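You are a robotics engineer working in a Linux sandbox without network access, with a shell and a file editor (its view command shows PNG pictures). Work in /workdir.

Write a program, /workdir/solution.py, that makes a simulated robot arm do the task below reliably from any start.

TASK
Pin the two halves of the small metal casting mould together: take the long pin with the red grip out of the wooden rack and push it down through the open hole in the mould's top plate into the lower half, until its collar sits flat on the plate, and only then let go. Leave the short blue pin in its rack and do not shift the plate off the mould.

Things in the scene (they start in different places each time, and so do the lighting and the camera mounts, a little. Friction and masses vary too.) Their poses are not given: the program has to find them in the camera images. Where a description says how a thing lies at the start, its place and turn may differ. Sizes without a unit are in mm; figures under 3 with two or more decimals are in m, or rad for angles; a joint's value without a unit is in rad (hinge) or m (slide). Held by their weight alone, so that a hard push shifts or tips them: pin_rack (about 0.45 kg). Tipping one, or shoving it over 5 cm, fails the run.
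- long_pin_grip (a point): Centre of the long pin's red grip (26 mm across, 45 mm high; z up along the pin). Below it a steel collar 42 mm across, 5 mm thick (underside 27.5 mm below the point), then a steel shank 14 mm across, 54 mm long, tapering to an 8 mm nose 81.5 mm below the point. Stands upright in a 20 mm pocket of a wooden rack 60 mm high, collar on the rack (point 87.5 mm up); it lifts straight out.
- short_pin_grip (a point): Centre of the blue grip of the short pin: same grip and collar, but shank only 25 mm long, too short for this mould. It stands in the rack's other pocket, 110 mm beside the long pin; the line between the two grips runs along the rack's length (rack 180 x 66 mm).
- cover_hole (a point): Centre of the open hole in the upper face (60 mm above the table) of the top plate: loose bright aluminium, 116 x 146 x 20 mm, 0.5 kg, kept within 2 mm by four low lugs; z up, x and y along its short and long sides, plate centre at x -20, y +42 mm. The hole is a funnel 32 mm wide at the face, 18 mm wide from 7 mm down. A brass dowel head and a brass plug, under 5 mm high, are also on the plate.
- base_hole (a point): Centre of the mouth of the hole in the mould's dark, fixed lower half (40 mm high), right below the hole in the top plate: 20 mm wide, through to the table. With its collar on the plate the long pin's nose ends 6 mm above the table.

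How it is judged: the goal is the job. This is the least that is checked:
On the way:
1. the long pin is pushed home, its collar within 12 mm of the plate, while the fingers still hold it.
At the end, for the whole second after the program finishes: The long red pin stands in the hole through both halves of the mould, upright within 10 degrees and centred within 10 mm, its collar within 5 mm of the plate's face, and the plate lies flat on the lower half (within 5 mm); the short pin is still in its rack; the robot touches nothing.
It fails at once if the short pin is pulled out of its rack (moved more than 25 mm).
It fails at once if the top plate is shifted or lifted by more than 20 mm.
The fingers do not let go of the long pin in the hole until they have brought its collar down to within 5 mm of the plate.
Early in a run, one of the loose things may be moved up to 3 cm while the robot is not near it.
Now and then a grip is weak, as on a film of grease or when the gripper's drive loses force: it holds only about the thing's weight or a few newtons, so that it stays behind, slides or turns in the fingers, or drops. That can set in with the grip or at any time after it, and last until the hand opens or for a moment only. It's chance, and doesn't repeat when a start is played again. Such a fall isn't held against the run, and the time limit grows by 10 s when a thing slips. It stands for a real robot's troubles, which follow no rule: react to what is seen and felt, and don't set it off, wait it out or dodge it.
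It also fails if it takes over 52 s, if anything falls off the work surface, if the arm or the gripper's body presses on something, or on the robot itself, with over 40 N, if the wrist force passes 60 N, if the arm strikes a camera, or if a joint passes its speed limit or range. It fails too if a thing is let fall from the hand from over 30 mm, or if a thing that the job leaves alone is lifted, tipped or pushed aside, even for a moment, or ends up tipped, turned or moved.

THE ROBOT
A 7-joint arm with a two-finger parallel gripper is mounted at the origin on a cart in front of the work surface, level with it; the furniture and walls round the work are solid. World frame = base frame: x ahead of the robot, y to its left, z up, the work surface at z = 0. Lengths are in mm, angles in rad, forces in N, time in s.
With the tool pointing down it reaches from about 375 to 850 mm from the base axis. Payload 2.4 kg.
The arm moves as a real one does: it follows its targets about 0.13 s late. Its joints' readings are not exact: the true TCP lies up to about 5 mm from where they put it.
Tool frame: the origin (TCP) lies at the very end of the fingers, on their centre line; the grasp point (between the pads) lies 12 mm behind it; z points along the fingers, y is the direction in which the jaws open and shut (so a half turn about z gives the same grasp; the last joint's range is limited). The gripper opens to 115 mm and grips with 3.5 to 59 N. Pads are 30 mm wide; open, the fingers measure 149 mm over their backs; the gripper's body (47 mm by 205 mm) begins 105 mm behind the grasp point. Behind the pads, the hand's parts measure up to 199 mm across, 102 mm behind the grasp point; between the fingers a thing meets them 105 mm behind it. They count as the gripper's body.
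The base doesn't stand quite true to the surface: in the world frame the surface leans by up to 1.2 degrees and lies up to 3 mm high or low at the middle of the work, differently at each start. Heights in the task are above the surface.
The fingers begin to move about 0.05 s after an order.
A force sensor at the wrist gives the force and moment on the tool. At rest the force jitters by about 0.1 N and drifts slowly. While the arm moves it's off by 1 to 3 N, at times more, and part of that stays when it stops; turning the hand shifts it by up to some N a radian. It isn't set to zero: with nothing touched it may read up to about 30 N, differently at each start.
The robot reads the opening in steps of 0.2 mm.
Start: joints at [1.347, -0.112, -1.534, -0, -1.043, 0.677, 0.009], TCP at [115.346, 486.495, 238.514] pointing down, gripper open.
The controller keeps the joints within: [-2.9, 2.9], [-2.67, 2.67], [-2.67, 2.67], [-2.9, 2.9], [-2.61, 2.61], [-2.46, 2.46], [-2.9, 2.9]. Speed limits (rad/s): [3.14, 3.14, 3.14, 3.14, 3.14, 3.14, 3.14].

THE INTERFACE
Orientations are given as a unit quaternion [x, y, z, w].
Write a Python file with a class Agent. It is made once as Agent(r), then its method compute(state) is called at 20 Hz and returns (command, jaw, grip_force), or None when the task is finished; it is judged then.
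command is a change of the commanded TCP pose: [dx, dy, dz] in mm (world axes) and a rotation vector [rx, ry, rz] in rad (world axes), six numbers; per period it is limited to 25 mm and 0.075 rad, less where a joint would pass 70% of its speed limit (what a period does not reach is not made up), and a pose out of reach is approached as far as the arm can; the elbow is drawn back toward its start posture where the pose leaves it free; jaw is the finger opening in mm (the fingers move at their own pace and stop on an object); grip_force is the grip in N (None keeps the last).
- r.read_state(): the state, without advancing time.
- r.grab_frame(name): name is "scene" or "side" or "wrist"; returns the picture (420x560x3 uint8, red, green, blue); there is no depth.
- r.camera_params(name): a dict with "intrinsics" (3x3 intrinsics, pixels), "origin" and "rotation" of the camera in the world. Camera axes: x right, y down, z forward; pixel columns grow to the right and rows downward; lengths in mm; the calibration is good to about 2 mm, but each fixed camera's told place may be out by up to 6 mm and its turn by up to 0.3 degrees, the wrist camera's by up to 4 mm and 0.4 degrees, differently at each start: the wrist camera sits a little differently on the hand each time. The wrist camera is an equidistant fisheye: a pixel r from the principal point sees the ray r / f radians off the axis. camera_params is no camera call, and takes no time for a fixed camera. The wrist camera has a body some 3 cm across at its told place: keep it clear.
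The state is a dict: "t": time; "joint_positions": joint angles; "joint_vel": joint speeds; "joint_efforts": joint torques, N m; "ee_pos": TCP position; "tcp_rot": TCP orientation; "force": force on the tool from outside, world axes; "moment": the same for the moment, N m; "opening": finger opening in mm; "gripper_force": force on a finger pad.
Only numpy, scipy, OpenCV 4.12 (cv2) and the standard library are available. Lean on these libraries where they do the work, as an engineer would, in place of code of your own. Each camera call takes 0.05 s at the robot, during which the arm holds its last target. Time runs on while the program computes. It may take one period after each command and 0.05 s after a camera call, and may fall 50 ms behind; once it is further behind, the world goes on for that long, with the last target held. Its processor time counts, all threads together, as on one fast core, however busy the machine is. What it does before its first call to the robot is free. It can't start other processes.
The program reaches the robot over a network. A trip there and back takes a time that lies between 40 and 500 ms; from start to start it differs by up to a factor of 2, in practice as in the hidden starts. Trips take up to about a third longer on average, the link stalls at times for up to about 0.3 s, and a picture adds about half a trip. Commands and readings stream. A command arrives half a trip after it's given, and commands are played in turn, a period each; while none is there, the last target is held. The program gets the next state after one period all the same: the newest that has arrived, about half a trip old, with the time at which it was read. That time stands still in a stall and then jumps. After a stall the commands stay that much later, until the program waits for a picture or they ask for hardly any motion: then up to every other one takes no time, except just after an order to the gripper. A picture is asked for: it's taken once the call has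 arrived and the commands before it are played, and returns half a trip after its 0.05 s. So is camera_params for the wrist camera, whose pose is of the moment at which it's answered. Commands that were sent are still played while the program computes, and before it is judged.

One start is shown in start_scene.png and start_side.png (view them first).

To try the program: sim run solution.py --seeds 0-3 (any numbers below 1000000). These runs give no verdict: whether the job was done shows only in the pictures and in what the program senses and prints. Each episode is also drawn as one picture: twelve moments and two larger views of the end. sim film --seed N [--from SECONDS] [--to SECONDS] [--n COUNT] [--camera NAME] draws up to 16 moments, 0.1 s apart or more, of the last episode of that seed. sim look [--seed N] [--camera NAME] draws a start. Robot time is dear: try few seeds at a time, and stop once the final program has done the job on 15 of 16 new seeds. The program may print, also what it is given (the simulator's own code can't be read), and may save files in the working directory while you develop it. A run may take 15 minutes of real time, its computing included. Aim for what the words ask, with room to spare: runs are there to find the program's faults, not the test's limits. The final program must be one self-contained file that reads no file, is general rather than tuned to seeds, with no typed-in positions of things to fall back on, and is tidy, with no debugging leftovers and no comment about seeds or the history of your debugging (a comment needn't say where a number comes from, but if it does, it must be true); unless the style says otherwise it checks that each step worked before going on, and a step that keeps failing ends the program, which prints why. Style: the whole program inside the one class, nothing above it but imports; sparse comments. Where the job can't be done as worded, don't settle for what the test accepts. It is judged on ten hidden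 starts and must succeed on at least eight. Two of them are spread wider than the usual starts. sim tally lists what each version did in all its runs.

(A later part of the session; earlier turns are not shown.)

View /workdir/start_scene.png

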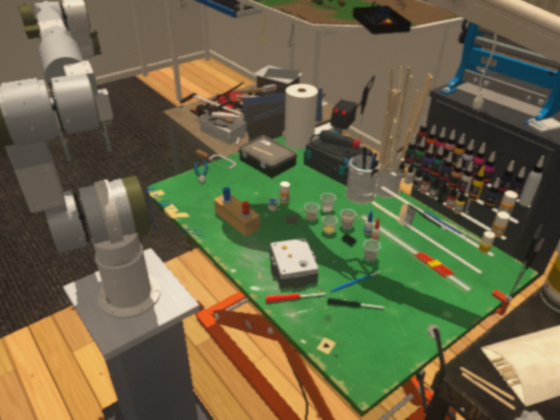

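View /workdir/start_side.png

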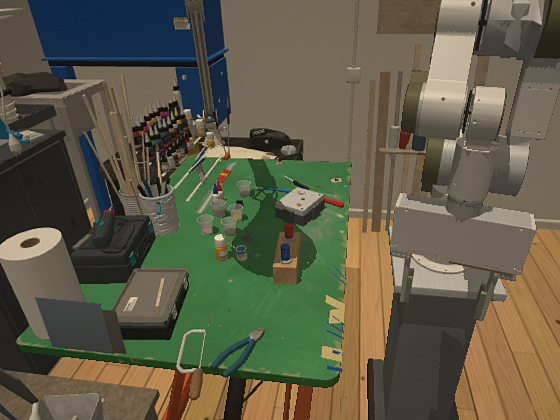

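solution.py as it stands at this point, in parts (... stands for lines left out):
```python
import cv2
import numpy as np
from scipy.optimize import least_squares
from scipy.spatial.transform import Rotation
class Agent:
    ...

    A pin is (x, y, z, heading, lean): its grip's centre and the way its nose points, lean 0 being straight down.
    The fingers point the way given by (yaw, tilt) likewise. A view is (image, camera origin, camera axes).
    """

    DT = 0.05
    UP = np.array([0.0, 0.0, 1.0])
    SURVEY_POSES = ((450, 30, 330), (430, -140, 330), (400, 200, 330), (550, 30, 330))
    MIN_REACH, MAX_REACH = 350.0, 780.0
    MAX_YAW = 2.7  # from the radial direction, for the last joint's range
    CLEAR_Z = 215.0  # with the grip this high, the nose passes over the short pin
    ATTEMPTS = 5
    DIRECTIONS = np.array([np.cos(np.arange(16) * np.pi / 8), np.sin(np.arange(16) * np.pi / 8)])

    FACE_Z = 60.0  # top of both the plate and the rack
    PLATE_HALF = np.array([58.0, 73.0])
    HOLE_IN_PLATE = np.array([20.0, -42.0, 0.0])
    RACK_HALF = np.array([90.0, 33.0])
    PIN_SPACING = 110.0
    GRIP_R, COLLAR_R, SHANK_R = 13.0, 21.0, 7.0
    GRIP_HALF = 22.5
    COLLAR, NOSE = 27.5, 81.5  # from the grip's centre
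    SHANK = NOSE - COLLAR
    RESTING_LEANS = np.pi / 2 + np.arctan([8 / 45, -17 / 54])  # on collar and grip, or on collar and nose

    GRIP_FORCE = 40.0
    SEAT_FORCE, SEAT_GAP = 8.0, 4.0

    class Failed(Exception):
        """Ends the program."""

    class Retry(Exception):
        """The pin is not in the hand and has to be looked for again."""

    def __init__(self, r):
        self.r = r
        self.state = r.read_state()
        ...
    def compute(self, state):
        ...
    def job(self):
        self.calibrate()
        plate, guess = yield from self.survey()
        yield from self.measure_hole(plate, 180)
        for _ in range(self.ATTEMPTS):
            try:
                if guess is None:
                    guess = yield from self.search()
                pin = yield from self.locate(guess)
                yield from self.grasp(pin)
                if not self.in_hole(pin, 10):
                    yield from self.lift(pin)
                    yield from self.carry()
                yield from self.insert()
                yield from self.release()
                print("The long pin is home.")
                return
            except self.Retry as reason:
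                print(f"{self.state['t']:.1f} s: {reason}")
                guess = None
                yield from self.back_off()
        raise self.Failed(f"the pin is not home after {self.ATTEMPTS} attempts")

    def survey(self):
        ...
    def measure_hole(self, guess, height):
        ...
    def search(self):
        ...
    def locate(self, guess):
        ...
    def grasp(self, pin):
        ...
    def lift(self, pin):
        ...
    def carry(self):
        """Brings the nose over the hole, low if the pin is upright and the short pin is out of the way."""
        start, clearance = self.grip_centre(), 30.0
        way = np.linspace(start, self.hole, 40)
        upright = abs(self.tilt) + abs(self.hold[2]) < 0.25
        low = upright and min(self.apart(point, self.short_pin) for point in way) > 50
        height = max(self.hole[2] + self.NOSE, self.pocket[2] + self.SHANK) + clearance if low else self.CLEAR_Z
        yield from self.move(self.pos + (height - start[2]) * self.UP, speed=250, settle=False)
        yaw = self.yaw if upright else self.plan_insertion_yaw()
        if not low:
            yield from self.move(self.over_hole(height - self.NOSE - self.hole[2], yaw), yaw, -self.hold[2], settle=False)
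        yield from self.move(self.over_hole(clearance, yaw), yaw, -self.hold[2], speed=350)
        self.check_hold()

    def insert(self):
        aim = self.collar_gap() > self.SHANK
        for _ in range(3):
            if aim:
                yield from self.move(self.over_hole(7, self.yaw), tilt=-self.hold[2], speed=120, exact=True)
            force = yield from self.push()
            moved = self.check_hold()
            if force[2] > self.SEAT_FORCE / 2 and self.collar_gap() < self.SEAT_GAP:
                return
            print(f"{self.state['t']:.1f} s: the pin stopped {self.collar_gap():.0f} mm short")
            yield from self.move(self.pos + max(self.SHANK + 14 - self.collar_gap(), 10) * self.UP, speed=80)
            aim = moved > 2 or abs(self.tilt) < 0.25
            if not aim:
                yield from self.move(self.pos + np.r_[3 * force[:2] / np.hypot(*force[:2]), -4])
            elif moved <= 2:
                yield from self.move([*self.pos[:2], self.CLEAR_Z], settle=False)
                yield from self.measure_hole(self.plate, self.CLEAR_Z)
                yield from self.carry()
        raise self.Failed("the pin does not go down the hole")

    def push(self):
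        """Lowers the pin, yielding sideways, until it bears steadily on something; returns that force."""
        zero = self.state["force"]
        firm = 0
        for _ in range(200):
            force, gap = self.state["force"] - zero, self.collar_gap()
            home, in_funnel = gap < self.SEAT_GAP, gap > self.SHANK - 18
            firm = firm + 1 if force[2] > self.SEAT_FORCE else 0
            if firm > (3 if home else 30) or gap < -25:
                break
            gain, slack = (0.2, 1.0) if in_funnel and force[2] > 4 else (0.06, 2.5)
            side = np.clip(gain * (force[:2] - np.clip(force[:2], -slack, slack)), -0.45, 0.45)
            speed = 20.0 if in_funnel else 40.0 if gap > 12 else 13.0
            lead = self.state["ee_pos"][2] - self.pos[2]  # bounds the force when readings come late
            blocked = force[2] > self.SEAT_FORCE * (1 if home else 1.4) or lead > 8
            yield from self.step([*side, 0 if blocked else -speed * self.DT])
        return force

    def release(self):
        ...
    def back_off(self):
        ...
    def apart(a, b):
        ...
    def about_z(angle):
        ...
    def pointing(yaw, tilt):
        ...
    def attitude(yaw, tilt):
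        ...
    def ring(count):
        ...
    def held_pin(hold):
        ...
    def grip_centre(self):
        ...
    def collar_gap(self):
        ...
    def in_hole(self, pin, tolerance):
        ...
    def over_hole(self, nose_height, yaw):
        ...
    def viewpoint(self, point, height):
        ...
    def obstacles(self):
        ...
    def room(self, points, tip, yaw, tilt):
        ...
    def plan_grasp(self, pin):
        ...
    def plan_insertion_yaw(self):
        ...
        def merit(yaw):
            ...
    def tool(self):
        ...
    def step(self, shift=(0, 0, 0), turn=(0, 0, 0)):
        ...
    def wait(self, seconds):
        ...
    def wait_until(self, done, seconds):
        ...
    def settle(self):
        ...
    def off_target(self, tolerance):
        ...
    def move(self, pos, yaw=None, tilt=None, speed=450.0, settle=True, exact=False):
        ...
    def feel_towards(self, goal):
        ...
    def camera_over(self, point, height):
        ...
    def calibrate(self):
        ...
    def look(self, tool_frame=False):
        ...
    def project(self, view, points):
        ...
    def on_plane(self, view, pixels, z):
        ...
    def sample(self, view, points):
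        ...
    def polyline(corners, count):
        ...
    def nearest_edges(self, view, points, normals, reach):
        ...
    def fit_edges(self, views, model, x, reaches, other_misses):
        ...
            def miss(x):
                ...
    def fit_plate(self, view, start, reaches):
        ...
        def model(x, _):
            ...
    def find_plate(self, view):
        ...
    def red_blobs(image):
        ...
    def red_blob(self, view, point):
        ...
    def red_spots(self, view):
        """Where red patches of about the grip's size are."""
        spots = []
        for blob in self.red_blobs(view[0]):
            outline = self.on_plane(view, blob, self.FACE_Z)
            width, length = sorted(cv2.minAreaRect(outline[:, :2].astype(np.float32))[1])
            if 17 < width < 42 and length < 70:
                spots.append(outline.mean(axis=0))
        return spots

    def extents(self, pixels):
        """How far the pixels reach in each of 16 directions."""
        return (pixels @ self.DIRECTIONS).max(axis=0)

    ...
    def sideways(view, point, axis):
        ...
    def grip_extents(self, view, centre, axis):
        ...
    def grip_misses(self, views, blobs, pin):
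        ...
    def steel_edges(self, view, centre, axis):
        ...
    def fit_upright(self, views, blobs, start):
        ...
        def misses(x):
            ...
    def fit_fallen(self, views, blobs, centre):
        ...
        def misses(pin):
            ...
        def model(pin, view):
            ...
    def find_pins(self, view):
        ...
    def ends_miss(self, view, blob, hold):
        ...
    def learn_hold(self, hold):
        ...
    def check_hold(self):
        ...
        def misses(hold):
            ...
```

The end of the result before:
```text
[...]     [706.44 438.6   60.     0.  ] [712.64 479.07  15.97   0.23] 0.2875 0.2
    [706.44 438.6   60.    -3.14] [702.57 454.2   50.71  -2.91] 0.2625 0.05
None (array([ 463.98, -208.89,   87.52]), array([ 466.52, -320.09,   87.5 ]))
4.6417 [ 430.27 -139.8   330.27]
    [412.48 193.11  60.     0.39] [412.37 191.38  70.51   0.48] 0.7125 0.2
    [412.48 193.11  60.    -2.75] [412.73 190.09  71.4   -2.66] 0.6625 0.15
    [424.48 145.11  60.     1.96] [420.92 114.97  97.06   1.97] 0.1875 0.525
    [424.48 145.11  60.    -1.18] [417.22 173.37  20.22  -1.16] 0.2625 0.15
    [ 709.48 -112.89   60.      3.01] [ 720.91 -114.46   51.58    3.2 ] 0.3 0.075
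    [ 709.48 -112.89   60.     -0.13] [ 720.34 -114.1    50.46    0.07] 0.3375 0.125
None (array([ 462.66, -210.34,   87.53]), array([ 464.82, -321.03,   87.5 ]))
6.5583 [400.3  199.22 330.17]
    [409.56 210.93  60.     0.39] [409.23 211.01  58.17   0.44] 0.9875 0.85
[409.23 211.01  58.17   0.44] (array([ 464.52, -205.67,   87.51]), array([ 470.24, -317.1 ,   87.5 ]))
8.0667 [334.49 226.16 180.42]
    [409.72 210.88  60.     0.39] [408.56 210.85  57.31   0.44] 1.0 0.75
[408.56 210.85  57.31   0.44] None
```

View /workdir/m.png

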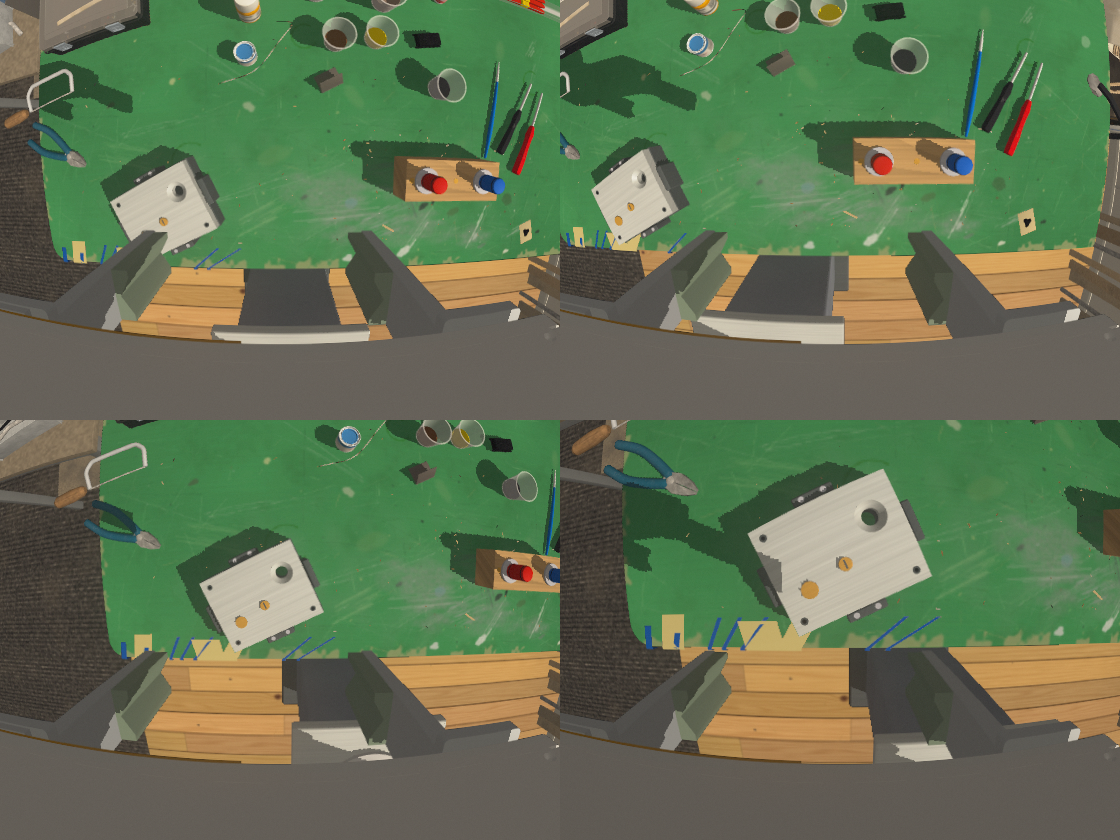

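```bash
cd /workdir; python3 - <<'E'
s=open('solution.py').read()
def rep(a,b):
    global s
    assert s.count(a)==1,a
    s=s.replace(a,b)
rep("((450, 30, 330), (430, -140, 330), (400, 200, 330), (550, 30, 330))","((420, 0, 350), (390, 200, 330), (390, -220, 330), (530, -170, 330), (530, 150, 330))")
rep("or lead > 8\n","or lead > 4 + 0.11 * speed\n")
rep("(3 if home else 30)","(3 if home else 24)")
i=s.index("    def insert(self):"); j=s.index("    def push(")
s=s[:i]+'''    def insert(self):
        aim = self.collar_gap() > self.SHANK
        for _ in range(4):
            if aim:
                yield from self.move(self.over_hole(7, self.yaw), tilt=-self.hold[2], speed=120, exact=True)
            force = yield from self.push()
            aim = self.check_hold() > 2
            if force[2] > self.SEAT_FORCE / 2 and self.collar_gap() < self.SEAT_GAP:
                return
            print(f"{self.state['t']:.1f} s: the pin stopped {self.collar_gap():.0f} mm short")
            yield from self.move(self.pos + max(self.SHANK + 14 - self.collar_gap(), 10) * self.UP, speed=80)
            if aim:
                continue
            if abs(self.tilt) > self.LEANING:  # this view gives no depth, so go the way the nose was pushed
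                yield from self.move(self.pos + np.r_[4 * force[:2] / np.hypot(*force[:2]), -4], settle=False)
            else:
                yield from self.move([*self.pos[:2], self.CLEAR_Z], settle=False)
                yield from self.measure_hole(self.plate, self.CLEAR_Z)
                yield from self.carry()
                aim = True
        raise self.Failed("the pin does not go down the hole")

'''+s[j:]
s=s.replace("-4], settle=False)","-4])")
rep("abs(self.hold[2]) < 0.25","abs(self.hold[2]) < self.LEANING")
rep("    ATTEMPTS = 5\n","    LEANING = 0.25\n    ATTEMPTS = 5\n")
rep("for _ in range(self.ATTEMPTS):","for _ in range(self.ATTEMPTS):")
rep('''        """How far the pixels reach in each of 16 directions."""\n''','')
rep('''        """Where red patches of about the grip's size are."""\n''','')
rep('''        """Ends the program."""\n''','''        """A step keeps failing, which ends the program."""\n''')
open('solution.py','w').write(s)
E
sed -n 1,330p solution.py; awk 'length>120' solution.py; python3 -m pyflakes solution.py 2>/dev/null
```

```text
import cv2
import numpy as np
from scipy.optimize import least_squares
from scipy.spatial.transform import Rotation


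class Agent:
    """Takes the long pin from its rack and pushes it home in the mould, guided by the wrist camera.

    A pin is (x, y, z, heading, lean): its grip's centre and the way its nose points, lean 0 being straight down.
    The fingers point the way given by (yaw, tilt) likewise. A view is (image, camera origin, camera axes).
    """

    DT = 0.05
    UP = np.array([0.0, 0.0, 1.0])
    SURVEY_POSES = ((420, 0, 350), (390, 200, 330), (390, -220, 330), (530, -170, 330), (530, 150, 330))
    MIN_REACH, MAX_REACH = 350.0, 780.0
    MAX_YAW = 2.7  # from the radial direction, for the last joint's range
    CLEAR_Z = 215.0  # with the grip this high, the nose passes over the short pin
    LEANING = 0.25
    ATTEMPTS = 5
    DIRECTIONS = np.array([np.cos(np.arange(16) * np.pi / 8), np.sin(np.arange(16) * np.pi / 8)])

    FACE_Z = 60.0  # top of both the plate and the rack
    PLATE_HALF = np.array([58.0, 73.0])
    HOLE_IN_PLATE = np.array([20.0, -42.0, 0.0])
    RACK_HALF = np.array([90.0, 33.0])
    PIN_SPACING = 110.0
    GRIP_R, COLLAR_R, SHANK_R = 13.0, 21.0, 7.0
    GRIP_HALF = 22.5
    COLLAR, NOSE = 27.5, 81.5  # from the grip's centre
    SHANK = NOSE - COLLAR
    RESTING_LEANS = np.pi / 2 + np.arctan([8 / 45, -17 / 54])  # on collar and grip, or on collar and nose

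    GRIP_FORCE = 40.0
    SEAT_FORCE, SEAT_GAP = 8.0, 4.0

    class Failed(Exception):
        """A step keeps failing, which ends the program."""

    class Retry(Exception):
        """The pin is not in the hand and has to be looked for again."""

    def __init__(self, r):
        self.r = r
        self.state = r.read_state()
        self.jaw = 115.0
        self.holding = False
        self.steps = self.job()

    def compute(self, state):
        self.state = state
        try:
            command = next(self.steps, None)
        except self.Failed as reason:
            print(f"Giving up: {reason}")
            return None
        return None if command is None else (command, self.jaw, self.GRIP_FORCE)

    # The job

    def job(self):
        self.calibrate()
        plate, guess = yield from self.survey()
        yield from self.measure_hole(plate, 180)
        for _ in range(self.ATTEMPTS):
            try:
                if guess is None:
                    guess = yield from self.search()
                pin = yield from self.locate(guess)
                yield from self.grasp(pin)
                if not self.in_hole(pin, 10):
                    yield from self.lift(pin)
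                    yield from self.carry()
                yield from self.insert()
                yield from self.release()
                print("The long pin is home.")
                return
            except self.Retry as reason:
                print(f"{self.state['t']:.1f} s: {reason}")
                guess = None
                yield from self.back_off()
        raise self.Failed(f"the pin is not home after {self.ATTEMPTS} attempts")

    def survey(self):
        plate = pins = None
        for pose in self.SURVEY_POSES:
            yield from self.move(pose, 0.0, 0.0)
            view = self.look()
            plate = self.find_plate(view) if plate is None else plate
            pins = pins or self.find_pins(view)
            if plate is not None and pins:
                self.pocket, self.short_pin = pins
                self.last_seen = self.pocket
                self.decoys = [spot for spot in self.red_spots(view) if self.apart(spot, self.pocket) > 60]
                return plate, self.pocket
        raise self.Failed("the mould or the rack is nowhere to be seen")

    def measure_hole(self, guess, height):
        for extra in (0, 40, 80):
            yield from self.camera_over(guess, height + extra)
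            view = self.look()
            plate = self.fit_plate(view, guess, (8, 4, 2))
            plate = self.find_plate(view) if plate is None else plate
            if plate is not None:
                self.plate = plate
                self.hole = plate[:3] + self.about_z(plate[3]).apply(self.HOLE_IN_PLATE)
                return
        raise self.Failed("the hole in the plate cannot be made out")

    def search(self):
        """Looks for a new red patch of the grip's size, nearest to where the pin was lost."""
        for pose in (self.viewpoint(self.last_seen, 230), *self.SURVEY_POSES):
            yield from self.move(pose, 0.0, 0.0)
            spots = [spot for spot in self.red_spots(self.look())
                     if np.hypot(*spot[:2]) < self.MAX_REACH and all(self.apart(spot, d) > 25 for d in self.decoys)]
            if spots:
                return min(spots, key=lambda spot: self.apart(spot, self.last_seen))
        raise self.Failed("the long pin is nowhere to be seen within reach")

    def locate(self, guess):
        """Finds the pin's pose from two close views, or three if it has fallen over."""
        z = self.FACE_Z + self.COLLAR
        yield from self.camera_over(guess, 170)
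        views = [self.look()]
        blobs = [self.red_blob(views[0], guess)]
        centre = self.on_plane(views[0], blobs[0], z).mean(axis=0)
        yield from self.move(centre + 48 * self.UP)
        views.append(self.look())
        blobs.append(self.red_blob(views[1], centre))
        pin, miss = self.fit_upright(views, blobs, centre)
        if miss < 1.8 and pin[2] > z - 15:
            if self.apart(pin, self.pocket) < 45:
                self.short_pin = self.short_pin + pin[:3] - self.pocket
                self.pocket = pin[:3]
            return pin
        yield from self.camera_over(pin[:3] - [0, np.copysign(80, pin[1]), 0], 170)
        views.append(self.look())
        blobs.append(self.red_blob(views[2], pin[:3]))
        pin = self.fit_fallen(views, blobs, pin[:3])
        if pin is None:
            if min(self.apart(centre, self.pocket), self.apart(centre, self.hole)) > 45:
                self.decoys.append(centre)
            raise self.Retry("the red thing in view does not look like the pin")
        return pin

    def grasp(self, pin):
        tip, yaw, tilt = self.plan_grasp(pin)
        fingers = self.pointing(yaw, tilt)
        self.jaw = 50.0
        if pin[4]:
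            yield from self.move([*(tip - 60 * fingers)[:2], 160], yaw, tilt)
            yield from self.move(tip - 60 * fingers, exact=True)
        yield from self.feel_towards(tip)
        self.jaw = 0.0
        yield from self.wait(0.5)
        yield from self.wait_until(lambda: self.state["gripper_force"] > 0.7 * self.GRIP_FORCE, 0.8)
        if abs(self.state["opening"] - 2 * self.GRIP_R) > 4 or self.state["gripper_force"] < 0.5 * self.GRIP_FORCE:
            raise self.Retry("the fingers have no firm hold on the grip")
        self.holding = True
        pos, rot = self.tool()
        x, _, z = rot.inv().apply(pin[:3] - pos)
        self.learn_hold(np.array([x, z, pin[4] - tilt]))

    def lift(self, pin):
        """Raises the pin a little and, if it slips, sets it down to be gripped afresh."""
        rise, before = 22.0, self.grip_centre()[2]
        direction = self.UP if pin[4] == 0 or pin[4] > 1 else -self.pointing(*pin[3:])
        yield from self.move(self.pos + rise * direction, speed=120)
        if self.check_hold() > 4 or self.state["gripper_force"] < 0.5 * self.GRIP_FORCE:
            yield from self.feel_towards(self.pos - np.clip(self.grip_centre()[2] - before, 0, rise) * direction)
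            raise self.Retry("the pin slipped as it was lifted")

    def carry(self):
        """Brings the nose over the hole, low if the pin is upright and the short pin is out of the way."""
        start, clearance = self.grip_centre(), 30.0
        way = np.linspace(start, self.hole, 40)
        upright = abs(self.tilt) + abs(self.hold[2]) < self.LEANING
        low = upright and min(self.apart(point, self.short_pin) for point in way) > 50
        height = max(self.hole[2] + self.NOSE, self.pocket[2] + self.SHANK) + clearance if low else self.CLEAR_Z
        yield from self.move(self.pos + (height - start[2]) * self.UP, speed=250, settle=False)
        yaw = self.yaw if upright else self.plan_insertion_yaw()
        if not low:
            yield from self.move(self.over_hole(height - self.NOSE - self.hole[2], yaw), yaw, -self.hold[2], settle=False)
        yield from self.move(self.over_hole(clearance, yaw), yaw, -self.hold[2], speed=350)
        self.check_hold()

    def insert(self):
        aim = self.collar_gap() > self.SHANK
        for _ in range(4):
            if aim:
                yield from self.move(self.over_hole(7, self.yaw), tilt=-self.hold[2], speed=120, exact=True)
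            force = yield from self.push()
            aim = self.check_hold() > 2
            if force[2] > self.SEAT_FORCE / 2 and self.collar_gap() < self.SEAT_GAP:
                return
            print(f"{self.state['t']:.1f} s: the pin stopped {self.collar_gap():.0f} mm short")
            yield from self.move(self.pos + max(self.SHANK + 14 - self.collar_gap(), 10) * self.UP, speed=80)
            if aim:
                continue
            if abs(self.tilt) > self.LEANING:  # this view gives no depth, so go the way the nose was pushed
                yield from self.move(self.pos + np.r_[4 * force[:2] / np.hypot(*force[:2]), -4])
            else:
                yield from self.move([*self.pos[:2], self.CLEAR_Z], settle=False)
                yield from self.measure_hole(self.plate, self.CLEAR_Z)
                yield from self.carry()
                aim = True
        raise self.Failed("the pin does not go down the hole")

    def push(self):
        """Lowers the pin, yielding sideways, until it bears steadily on something; returns that force."""
        zero = self.state["force"]
        firm = 0
        for _ in range(200):
            force, gap = self.state["force"] - zero, self.collar_gap()
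            home, in_funnel = gap < self.SEAT_GAP, gap > self.SHANK - 18
            firm = firm + 1 if force[2] > self.SEAT_FORCE else 0
            if firm > (3 if home else 24) or gap < -25:
                break
            gain, slack = (0.2, 1.0) if in_funnel and force[2] > 4 else (0.06, 2.5)
            side = np.clip(gain * (force[:2] - np.clip(force[:2], -slack, slack)), -0.45, 0.45)
            speed = 20.0 if in_funnel else 40.0 if gap > 12 else 13.0
            lead = self.state["ee_pos"][2] - self.pos[2]  # bounds the force when readings come late
            blocked = force[2] > self.SEAT_FORCE * (1 if home else 1.4) or lead > 4 + 0.11 * speed
            yield from self.step([*side, 0 if blocked else -speed * self.DT])
        return force

    def release(self):
        yield from self.move(self.tool()[0] - 0.7 * self.UP)
        self.holding, self.last_seen = False, self.hole
        self.jaw = 55.0
        yield from self.wait_until(lambda: self.state["opening"] > 48, 1.5)
        yield from self.move(self.pos - 70 * self.pointing(self.yaw, self.tilt), speed=200)
        view, seat = self.look(), self.hole + self.COLLAR * self.UP
        pin, _ = self.fit_upright([view], [self.red_blob(view, seat)], seat)
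        if not self.in_hole(pin, 8):
            raise self.Retry("the pin does not stand in the hole")

    def back_off(self):
        self.holding = False
        self.last_seen = self.pos if self.jaw == 0 else self.last_seen
        self.jaw = max(self.state["opening"], 50.0)
        yield from self.wait_until(lambda: self.state["opening"] > 44, 1.5)
        yield from self.move(self.pos - 50 * self.pointing(self.yaw, self.tilt), speed=200, settle=False)
        self.jaw = 115.0
        yield from self.move([*self.pos[:2], max(self.pos[2], 170)], settle=False)

    # Geometry and planning

    @staticmethod
    def apart(a, b):
        return np.hypot(a[0] - b[0], a[1] - b[1])

    @staticmethod
    def about_z(angle):
        return Rotation.from_rotvec([0, 0, angle])

    @staticmethod
    def pointing(yaw, tilt):
        return np.array([np.sin(tilt) * np.cos(yaw), np.sin(tilt) * np.sin(yaw), -np.cos(tilt)])

    @staticmethod
    def attitude(yaw, tilt):
        return Rotation.from_euler("ZY", [yaw, np.pi - tilt])

    @staticmethod
    def ring(count):
        angles = np.arange(count) * 2 * np.pi / count
        return np.c_[np.cos(angles), np.sin(angles), np.zeros(count)]

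    @staticmethod
    def held_pin(hold):
        """Centre and axis, in the tool frame, of a pin held at (x, z, angle to the fingers)."""
        return np.array([hold[0], 0, hold[1]]), np.array([-np.sin(hold[2]), 0, np.cos(hold[2])])

    def grip_centre(self):
        pos, rot = self.tool()
        return pos + rot.apply(self.held_pin(self.hold)[0])

    def collar_gap(self):
        return self.grip_centre()[2] - self.COLLAR - self.hole[2]

    def in_hole(self, pin, tolerance):
        return pin[4] == 0 and self.apart(pin, self.hole) < tolerance

    def over_hole(self, nose_height, yaw):
        """The TCP that holds the pin upright with its nose so high above the hole."""
        offset = self.attitude(yaw, -self.hold[2]).apply(self.held_pin(self.hold)[0])
        return self.hole + (nose_height + self.NOSE) * self.UP - offset

    def viewpoint(self, point, height):
        xy = point[:2] - self.attitude(0, 0).apply(self.mount_pos)[:2]
        return np.r_[xy * max(1, self.MIN_REACH / np.linalg.norm(xy)), height]

    def obstacles(self):
        """Points on and in the mould, the rack and the short pin."""
        cube = np.stack(np.meshgrid(*[np.linspace(-1, 1, 15)] * 2, [0.3, 0.65, 1]), axis=-1).reshape(-1, 3)
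        along = self.short_pin - self.pocket
        mould = self.about_z(self.plate[3]).apply(cube * [*self.PLATE_HALF + 4, self.plate[2]])
        rack = self.about_z(np.arctan2(along[1], along[0])).apply(cube * [*self.RACK_HALF, self.FACE_Z])
        short = self.short_pin + 16 * self.ring(8) + self.GRIP_HALF * self.UP
        return np.vstack([mould + [*self.plate[:2], 0], rack + [*(self.pocket + along / 2)[:2], 0], short])

    def room(self, points, tip, yaw, tilt):
        """Distances from the points to the fingers, the gripper's body and the camera."""
        centres = np.array([[0, 0, -60], [0, 0, -160], self.mount_pos])
        halves = np.array([[15, 42, 60], [24, 103, 46], [18, 18, 18]])
        local = self.attitude(yaw, tilt).inv().apply(points - tip)
        return (np.abs(local[:, None] - centres) - halves).max(axis=2).min(axis=0)

    def plan_grasp(self, pin):
        """A fallen pin is taken with the fingers leaning along it, so that the hand can stand it up again."""
        if pin[4] == 0:
            return pin[:3] - 14 * self.UP, 0.0, 0.0
        if pin[4] > 2.2:
            raise self.Failed("the pin lies nose up, where the hand cannot take it")
        radial = np.arctan2(pin[1], pin[0])
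        heading = (pin[3] - radial + np.pi) % (2 * np.pi) - np.pi
        points, options = self.obstacles(), []
        for turn in np.clip(heading + np.array([0, -0.15, 0.15, -0.3, 0.3]), -self.MAX_YAW, self.MAX_YAW):
            for angle in (0.85, 0.95, 1.05, 1.15, 1.25):
                yaw, tilt = radial + turn, max(pin[4] - angle, 0.0)
                depth = 10.0 if pin[4] < 1.5 else 5.5
                tip = pin[:3] + depth * self.pointing(yaw, tilt) - 2 * self.pointing(*pin[3:])
                room = np.minimum(self.room(points, tip, yaw, tilt), [5, 12, 12]).sum()
                wrist = tip - 330 * self.pointing(yaw, tilt)
                cramp = max(300 - np.hypot(*wrist[:2]), 0)  # the elbow folds no further
                options.append((room - 8 * abs(turn - heading) - 8 * abs(angle - 1.07) - cramp / 10, tip, yaw, tilt))
        return max(options, key=lambda option: option[0])[1:]

            yield from self.move(self.over_hole(height - self.NOSE - self.hole[2], yaw), yaw, -self.hold[2], settle=False)
```

```bash
cd /workdir; python3 - <<'E'
s=open('solution.py').read()
a='''            yield from self.move(self.over_hole(height - self.NOSE - self.hole[2], yaw), yaw, -self.hold[2], settle=False)
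'''
assert a in s
s=s.replace(a,'''            above = self.over_hole(height - self.NOSE - self.hole[2], yaw)
            yield from self.move(above, yaw, -self.hold[2], settle=False)
''')
open('solution.py','w').write(s)
E
sim run solution.py --seeds 100-103; sim run solution.py --seeds 104-107
cat > ends.py <<'E'
import cv2,glob,sys,os,numpy as np
T=[]
for s in range(int(sys.argv[1]),int(sys.argv[2])+1):
    f=max(glob.glob(f'pics/film_*_{s}.png'),key=os.path.getmtime); im=cv2.imread(f)[675:]
    t=np.hstack([im[90:370,60:540],cv2.resize(im[170:345,800:1000],None,fx=1.6,fy=1.6)]); cv2.putText(t,str(s),(5,25),0,.9,(0,255,255),2); T.append(t)
cv2.imwrite('m.png',np.vstack([np.hstack(T[i:i+2]) for i in range(0,len(T),2)]))
E
python3 ends.py 100 107
```

View /workdir/m.png

```text
seed 100: ran (25.23 s, 0.37 s of it while the program computed)
  peaks (forces smoothed over 0.04 s; joint_speed as a share of its limit): {'wrist_N': 21.75, 'joint_speed': 0.38}
  printed:
    The long pin is home.
seed 101: ran (20.05 s, 0.08 s of it while the program computed)
  peaks (forces smoothed over 0.04 s; joint_speed as a share of its limit): {'wrist_N': 19.47, 'joint_speed': 0.38}
  printed:
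    The long pin is home.
seed 102: ran (24.52 s, 0.21 s of it while the program computed)
  peaks (forces smoothed over 0.04 s; joint_speed as a share of its limit): {'wrist_N': 21.04, 'joint_speed': 0.38}
  printed:
    The long pin is home.
seed 103: ran (20.03 s, 0.08 s of it while the program computed)
  peaks (forces smoothed over 0.04 s; joint_speed as a share of its limit): {'wrist_N': 21.85, 'joint_speed': 0.38}
  printed:
    The long pin is home.
seed 100 drawn, picture: /workdir/pics/film_30_100.png
seed 101 drawn, picture: /workdir/pics/film_30_101.png
seed 102 drawn, picture: /workdir/pics/film_30_102.png
seed 103 drawn, picture: /workdir/pics/film_30_103.png
4 run
seed 104: ran (22.3 s, 0.1 s of it while the program computed)
  peaks (forces smoothed over 0.04 s; joint_speed as a share of its limit): {'wrist_N': 16.7, 'joint_speed': 0.38}
  printed:
    The long pin is home.
seed 105: ran (21.56 s, 0.08 s of it while the program computed)
  peaks (forces smoothed over 0.04 s; joint_speed as a share of its limit): {'wrist_N': 20.15, 'joint_speed': 0.38}
  printed:
    The long pin is home.
seed 106: ran (21.02 s, 0.1 s of it while the program computed)
  peaks (forces smoothed over 0.04 s; joint_speed as a share of its limit): {'wrist_N': 21.13, 'joint_speed': 0.38}
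  printed:
    The long pin is home.
seed 107: ran (22.17 s, 0.07 s of it while the program computed)
  peaks (forces smoothed over 0.04 s; joint_speed as a share of its limit): {'wrist_N': 20.16, 'joint_speed': 0.38}
  printed:
    The long pin is home.
seed 104 drawn, picture: /workdir/pics/film_34_104.png
seed 105 drawn, picture: /workdir/pics/film_34_105.png
seed 106 drawn, picture: /workdir/pics/film_34_106.png
seed 107 drawn, picture: /workdir/pics/film_34_107.png
4 run
```

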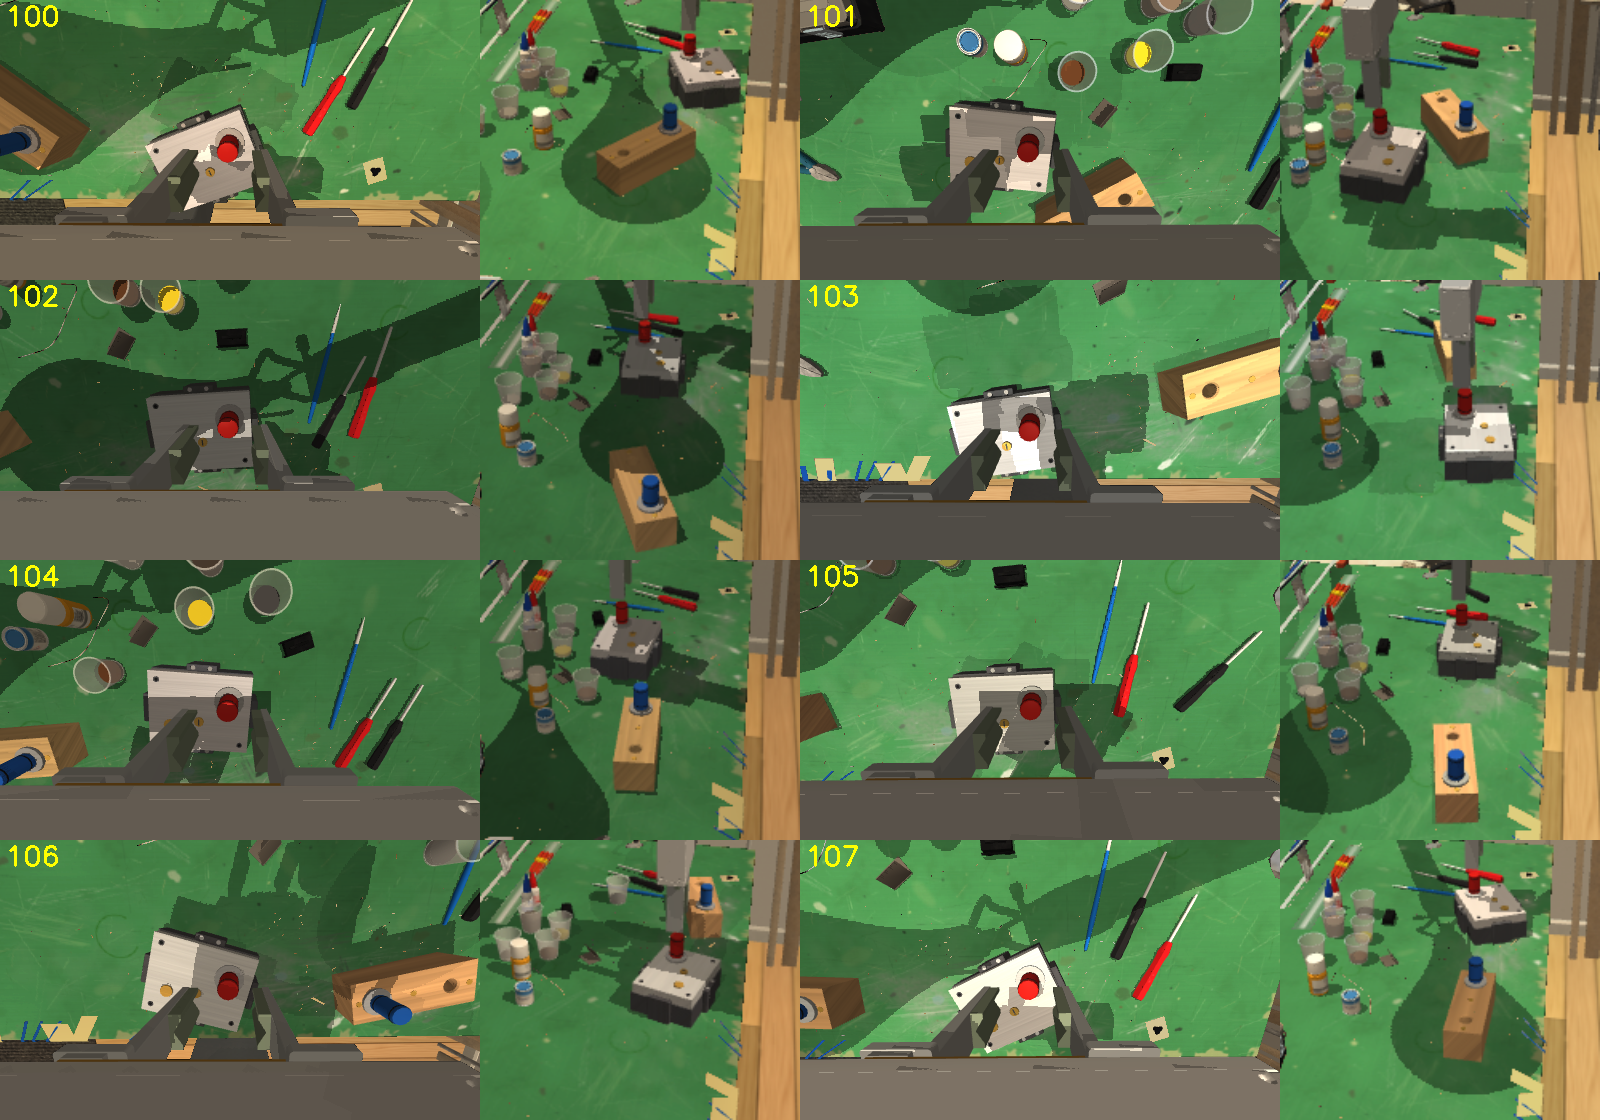

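```bash
cd /workdir; sim run solution.py --seeds 108-111; sim run solution.py --seeds 112-115; python3 ends.py 108 115
```

View /workdir/m.png

View /workdir/pics/film_30_103.png

```text
seed 108: ran (22.13 s, 0.09 s of it while the program computed)
  peaks (forces smoothed over 0.04 s; joint_speed as a share of its limit): {'wrist_N': 19.74, 'joint_speed': 0.38}
  printed:
    The long pin is home.
seed 109: ran (20.33 s, 0.08 s of it while the program computed)
  peaks (forces smoothed over 0.04 s; joint_speed as a share of its limit): {'wrist_N': 15.1, 'joint_speed': 0.38}
  printed:
    The long pin is home.
seed 110: ran (20.22 s, 0.09 s of it while the program computed)
  peaks (forces smoothed over 0.04 s; joint_speed as a share of its limit): {'wrist_N': 13.59, 'joint_speed': 0.38}
  printed:
    The long pin is home.
seed 111: ran (27.26 s, 0.35 s of it while the program computed)
  peaks (forces smoothed over 0.04 s; joint_speed as a share of its limit): {'wrist_N': 20.14, 'joint_speed': 0.39}
  printed:
    The long pin is home.
seed 108 drawn, picture: /workdir/pics/film_38_108.png
seed 109 drawn, picture: /workdir/pics/film_38_109.png
seed 110 drawn, picture: /workdir/pics/film_38_110.png
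seed 111 drawn, picture: /workdir/pics/film_38_111.png
4 run
seed 112: ran (21.84 s, 0.09 s of it while the program computed)
  peaks (forces smoothed over 0.04 s; joint_speed as a share of its limit): {'wrist_N': 18.84, 'joint_speed': 0.38}
  printed:
    The long pin is home.
seed 113: ran (21.37 s, 0.09 s of it while the program computed)
  peaks (forces smoothed over 0.04 s; joint_speed as a share of its limit): {'wrist_N': 18.56, 'joint_speed': 0.38}
  printed:
    The long pin is home.
seed 114: ran (21.19 s, 0.07 s of it while the program computed)
  peaks (forces smoothed over 0.04 s; joint_speed as a share of its limit): {'wrist_N': 17.0, 'joint_speed': 0.38}
  printed:
    The long pin is home.
seed 115: ran (21.07 s, 0.08 s of it while the program computed)
  peaks (forces smoothed over 0.04 s; joint_speed as a share of its limit): {'wrist_N': 17.69, 'joint_speed': 0.4}
  printed:
    The long pin is home.
seed 112 drawn, picture: /workdir/pics/film_42_112.png
seed 113 drawn, picture: /workdir/pics/film_42_113.png
seed 114 drawn, picture: /workdir/pics/film_42_114.png
seed 115 drawn, picture: /workdir/pics/film_42_115.png
4 run
```

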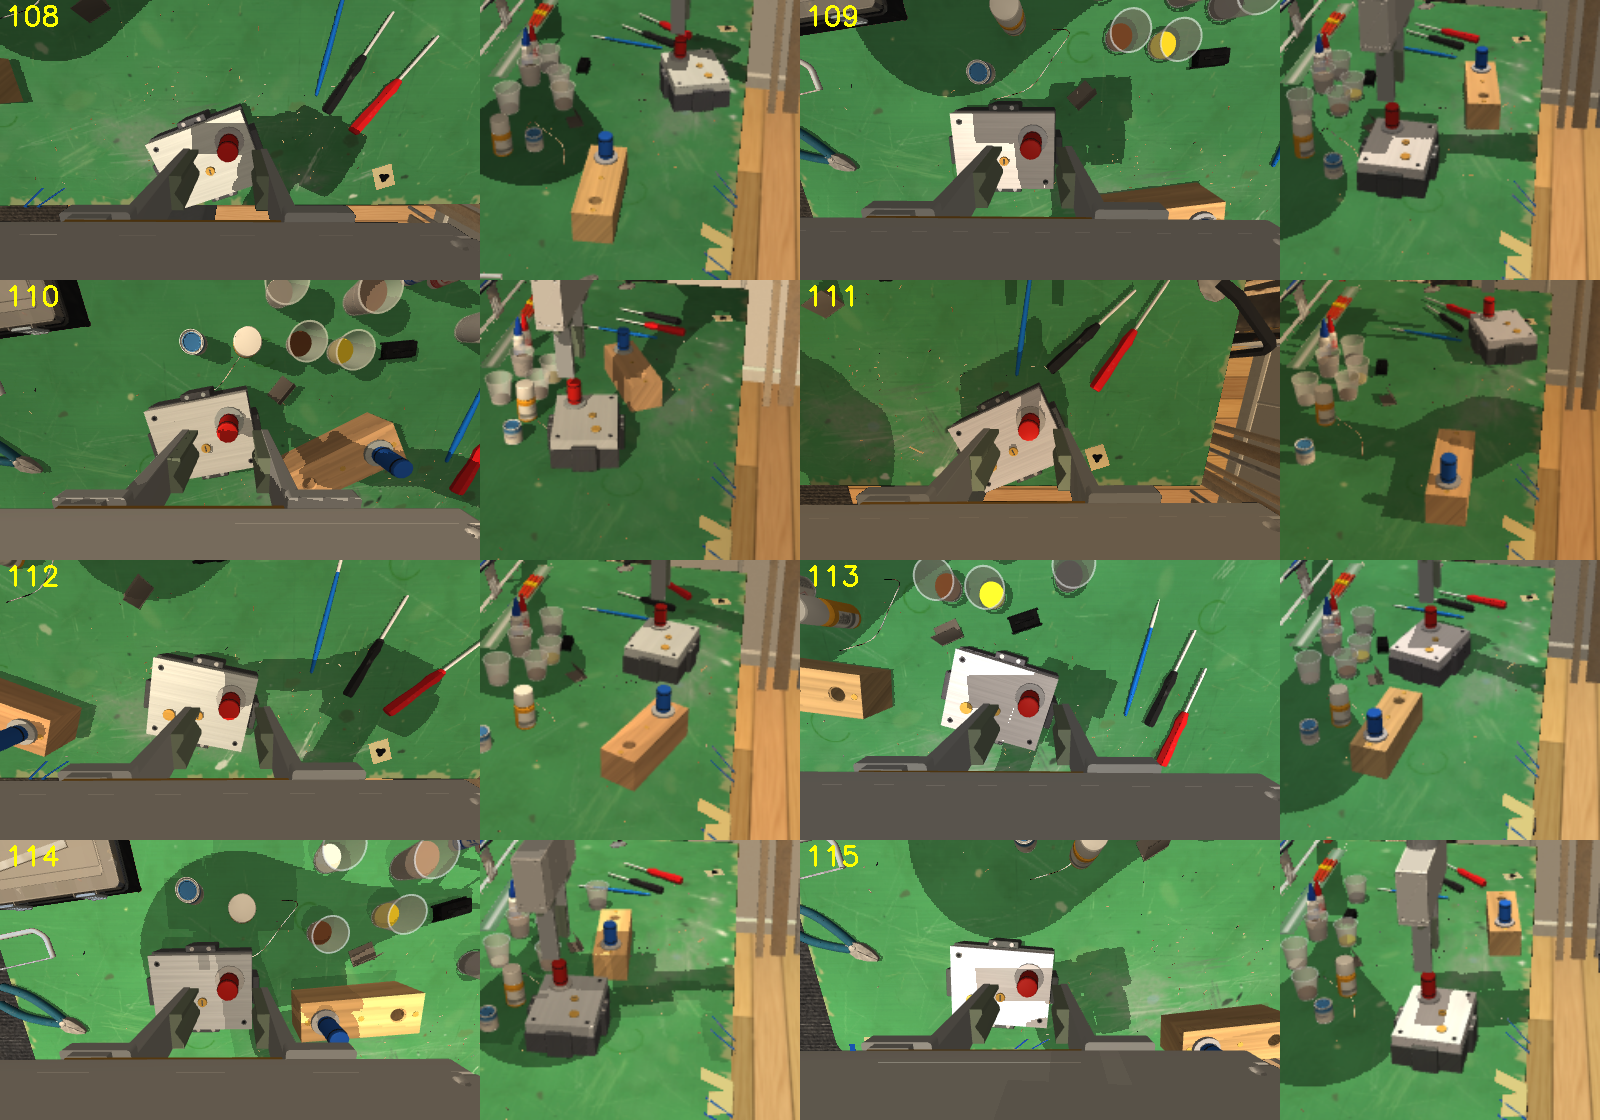

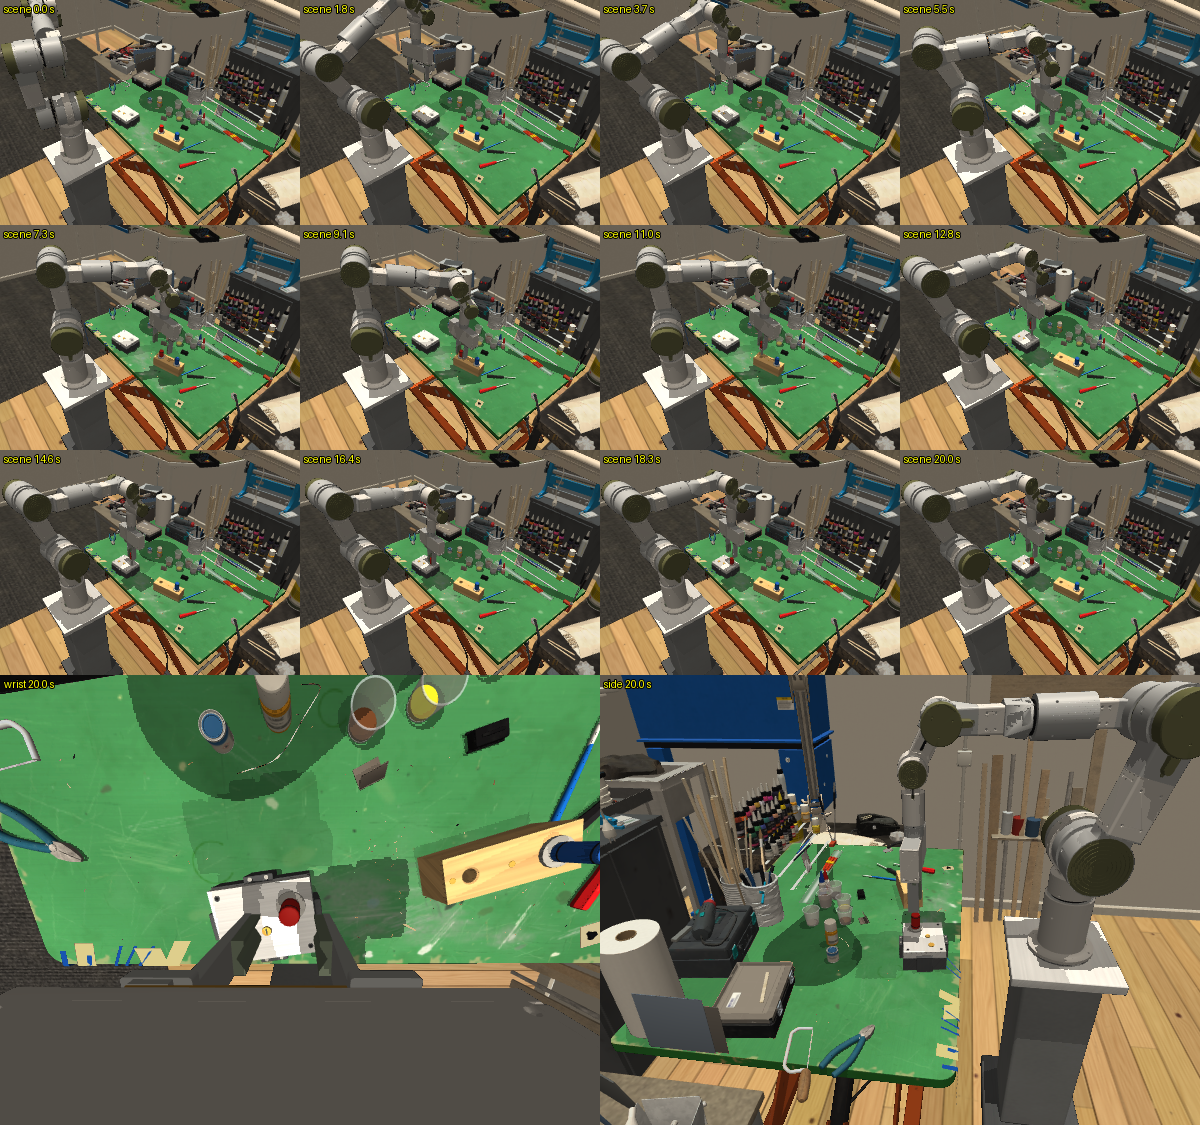

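```bash
cd /workdir; sim tally | tail -30; mkdir -p /tmp/scratch; mv d dev*.py probe.py off.py v.py ends.py *.txt m.png m2.png __pycache__ /tmp/scratch/ 2>/dev/null; ls; grep -n "open(\|seed\|pickle" solution.py; wc -l solution.py
```

```text
version 1, probe.py: 1 runs, on seeds 0; peak wrist force 2 N, highest fall 0 mm, largest shift of a thing to be left alone 0 mm
version 2, probe.py: 3 runs, on seeds 0-2; peak wrist force 3 N, highest fall 0 mm, largest shift of a thing to be left alone 0 mm
version 3, dev.py: 3 runs, on seeds 2-4; peak wrist force 20 N, highest fall 0 mm, largest shift of a thing to be left alone 2 mm
version 4, dev.py: 3 runs, on seeds 5-7; peak wrist force 5 N, highest fall 71 mm, largest shift of a thing to be left alone 4 mm
version 5, dev.py: 4 runs, on seeds 8-11; peak wrist force 21 N, highest fall 0 mm, largest shift of a thing to be left alone 3 mm
version 6, dev.py: 3 runs, on seeds 12-14; peak wrist force 25 N, highest fall 595 mm, largest shift of a thing to be left alone 4 mm
version 7, dev.py: 3 runs, on seeds 15-17; peak wrist force 25 N, highest fall 58 mm, largest shift of a thing to be left alone 60 mm
version 8, dev1.py: 1 runs, on seeds 18; peak wrist force 35 N, highest fall 0 mm, largest shift of a thing to be left alone 3 mm
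version 9, dev2.py: 1 runs, on seeds 19; peak wrist force 35 N, highest fall 0 mm, largest shift of a thing to be left alone 2 mm
version 10, dev3.py: 1 runs, on seeds 20; peak wrist force 24 N, highest fall 29 mm, largest shift of a thing to be left alone 2 mm
version 11, dev.py: 3 runs, on seeds 15-17; peak wrist force 24 N, highest fall 83 mm, largest shift of a thing to be left alone 4 mm
version 12, solution.py as it stands: 16 runs, on seeds 100-115; peak wrist force 22 N, highest fall 0 mm, largest shift of a thing to be left alone 2 mm
pics
solution.py
start_scene.png
start_side.png
672 solution.py
```

View /workdir/pics/film_20_17.png

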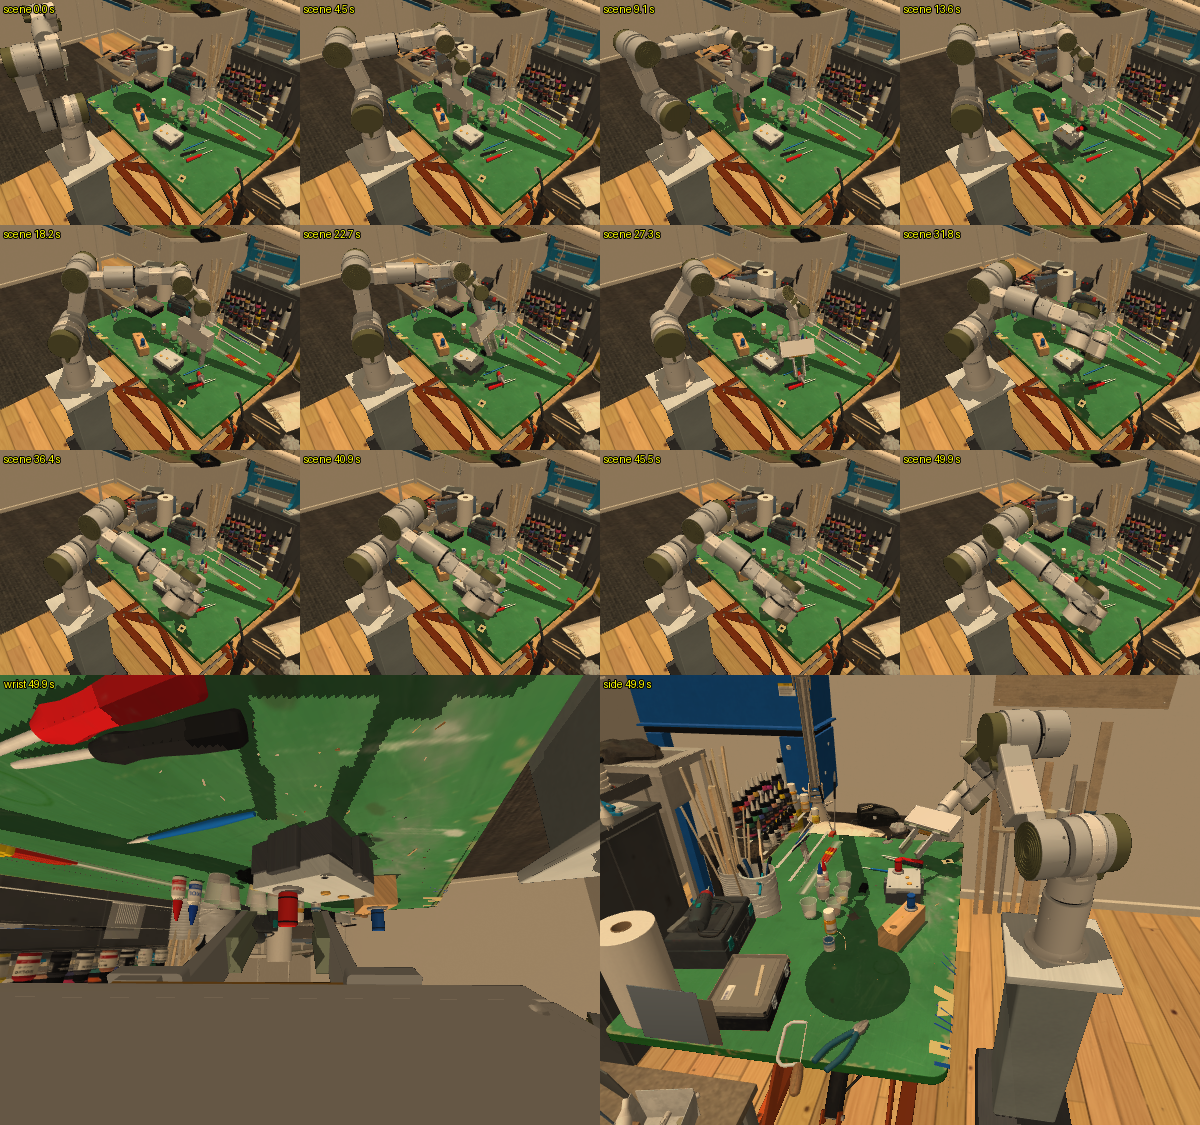

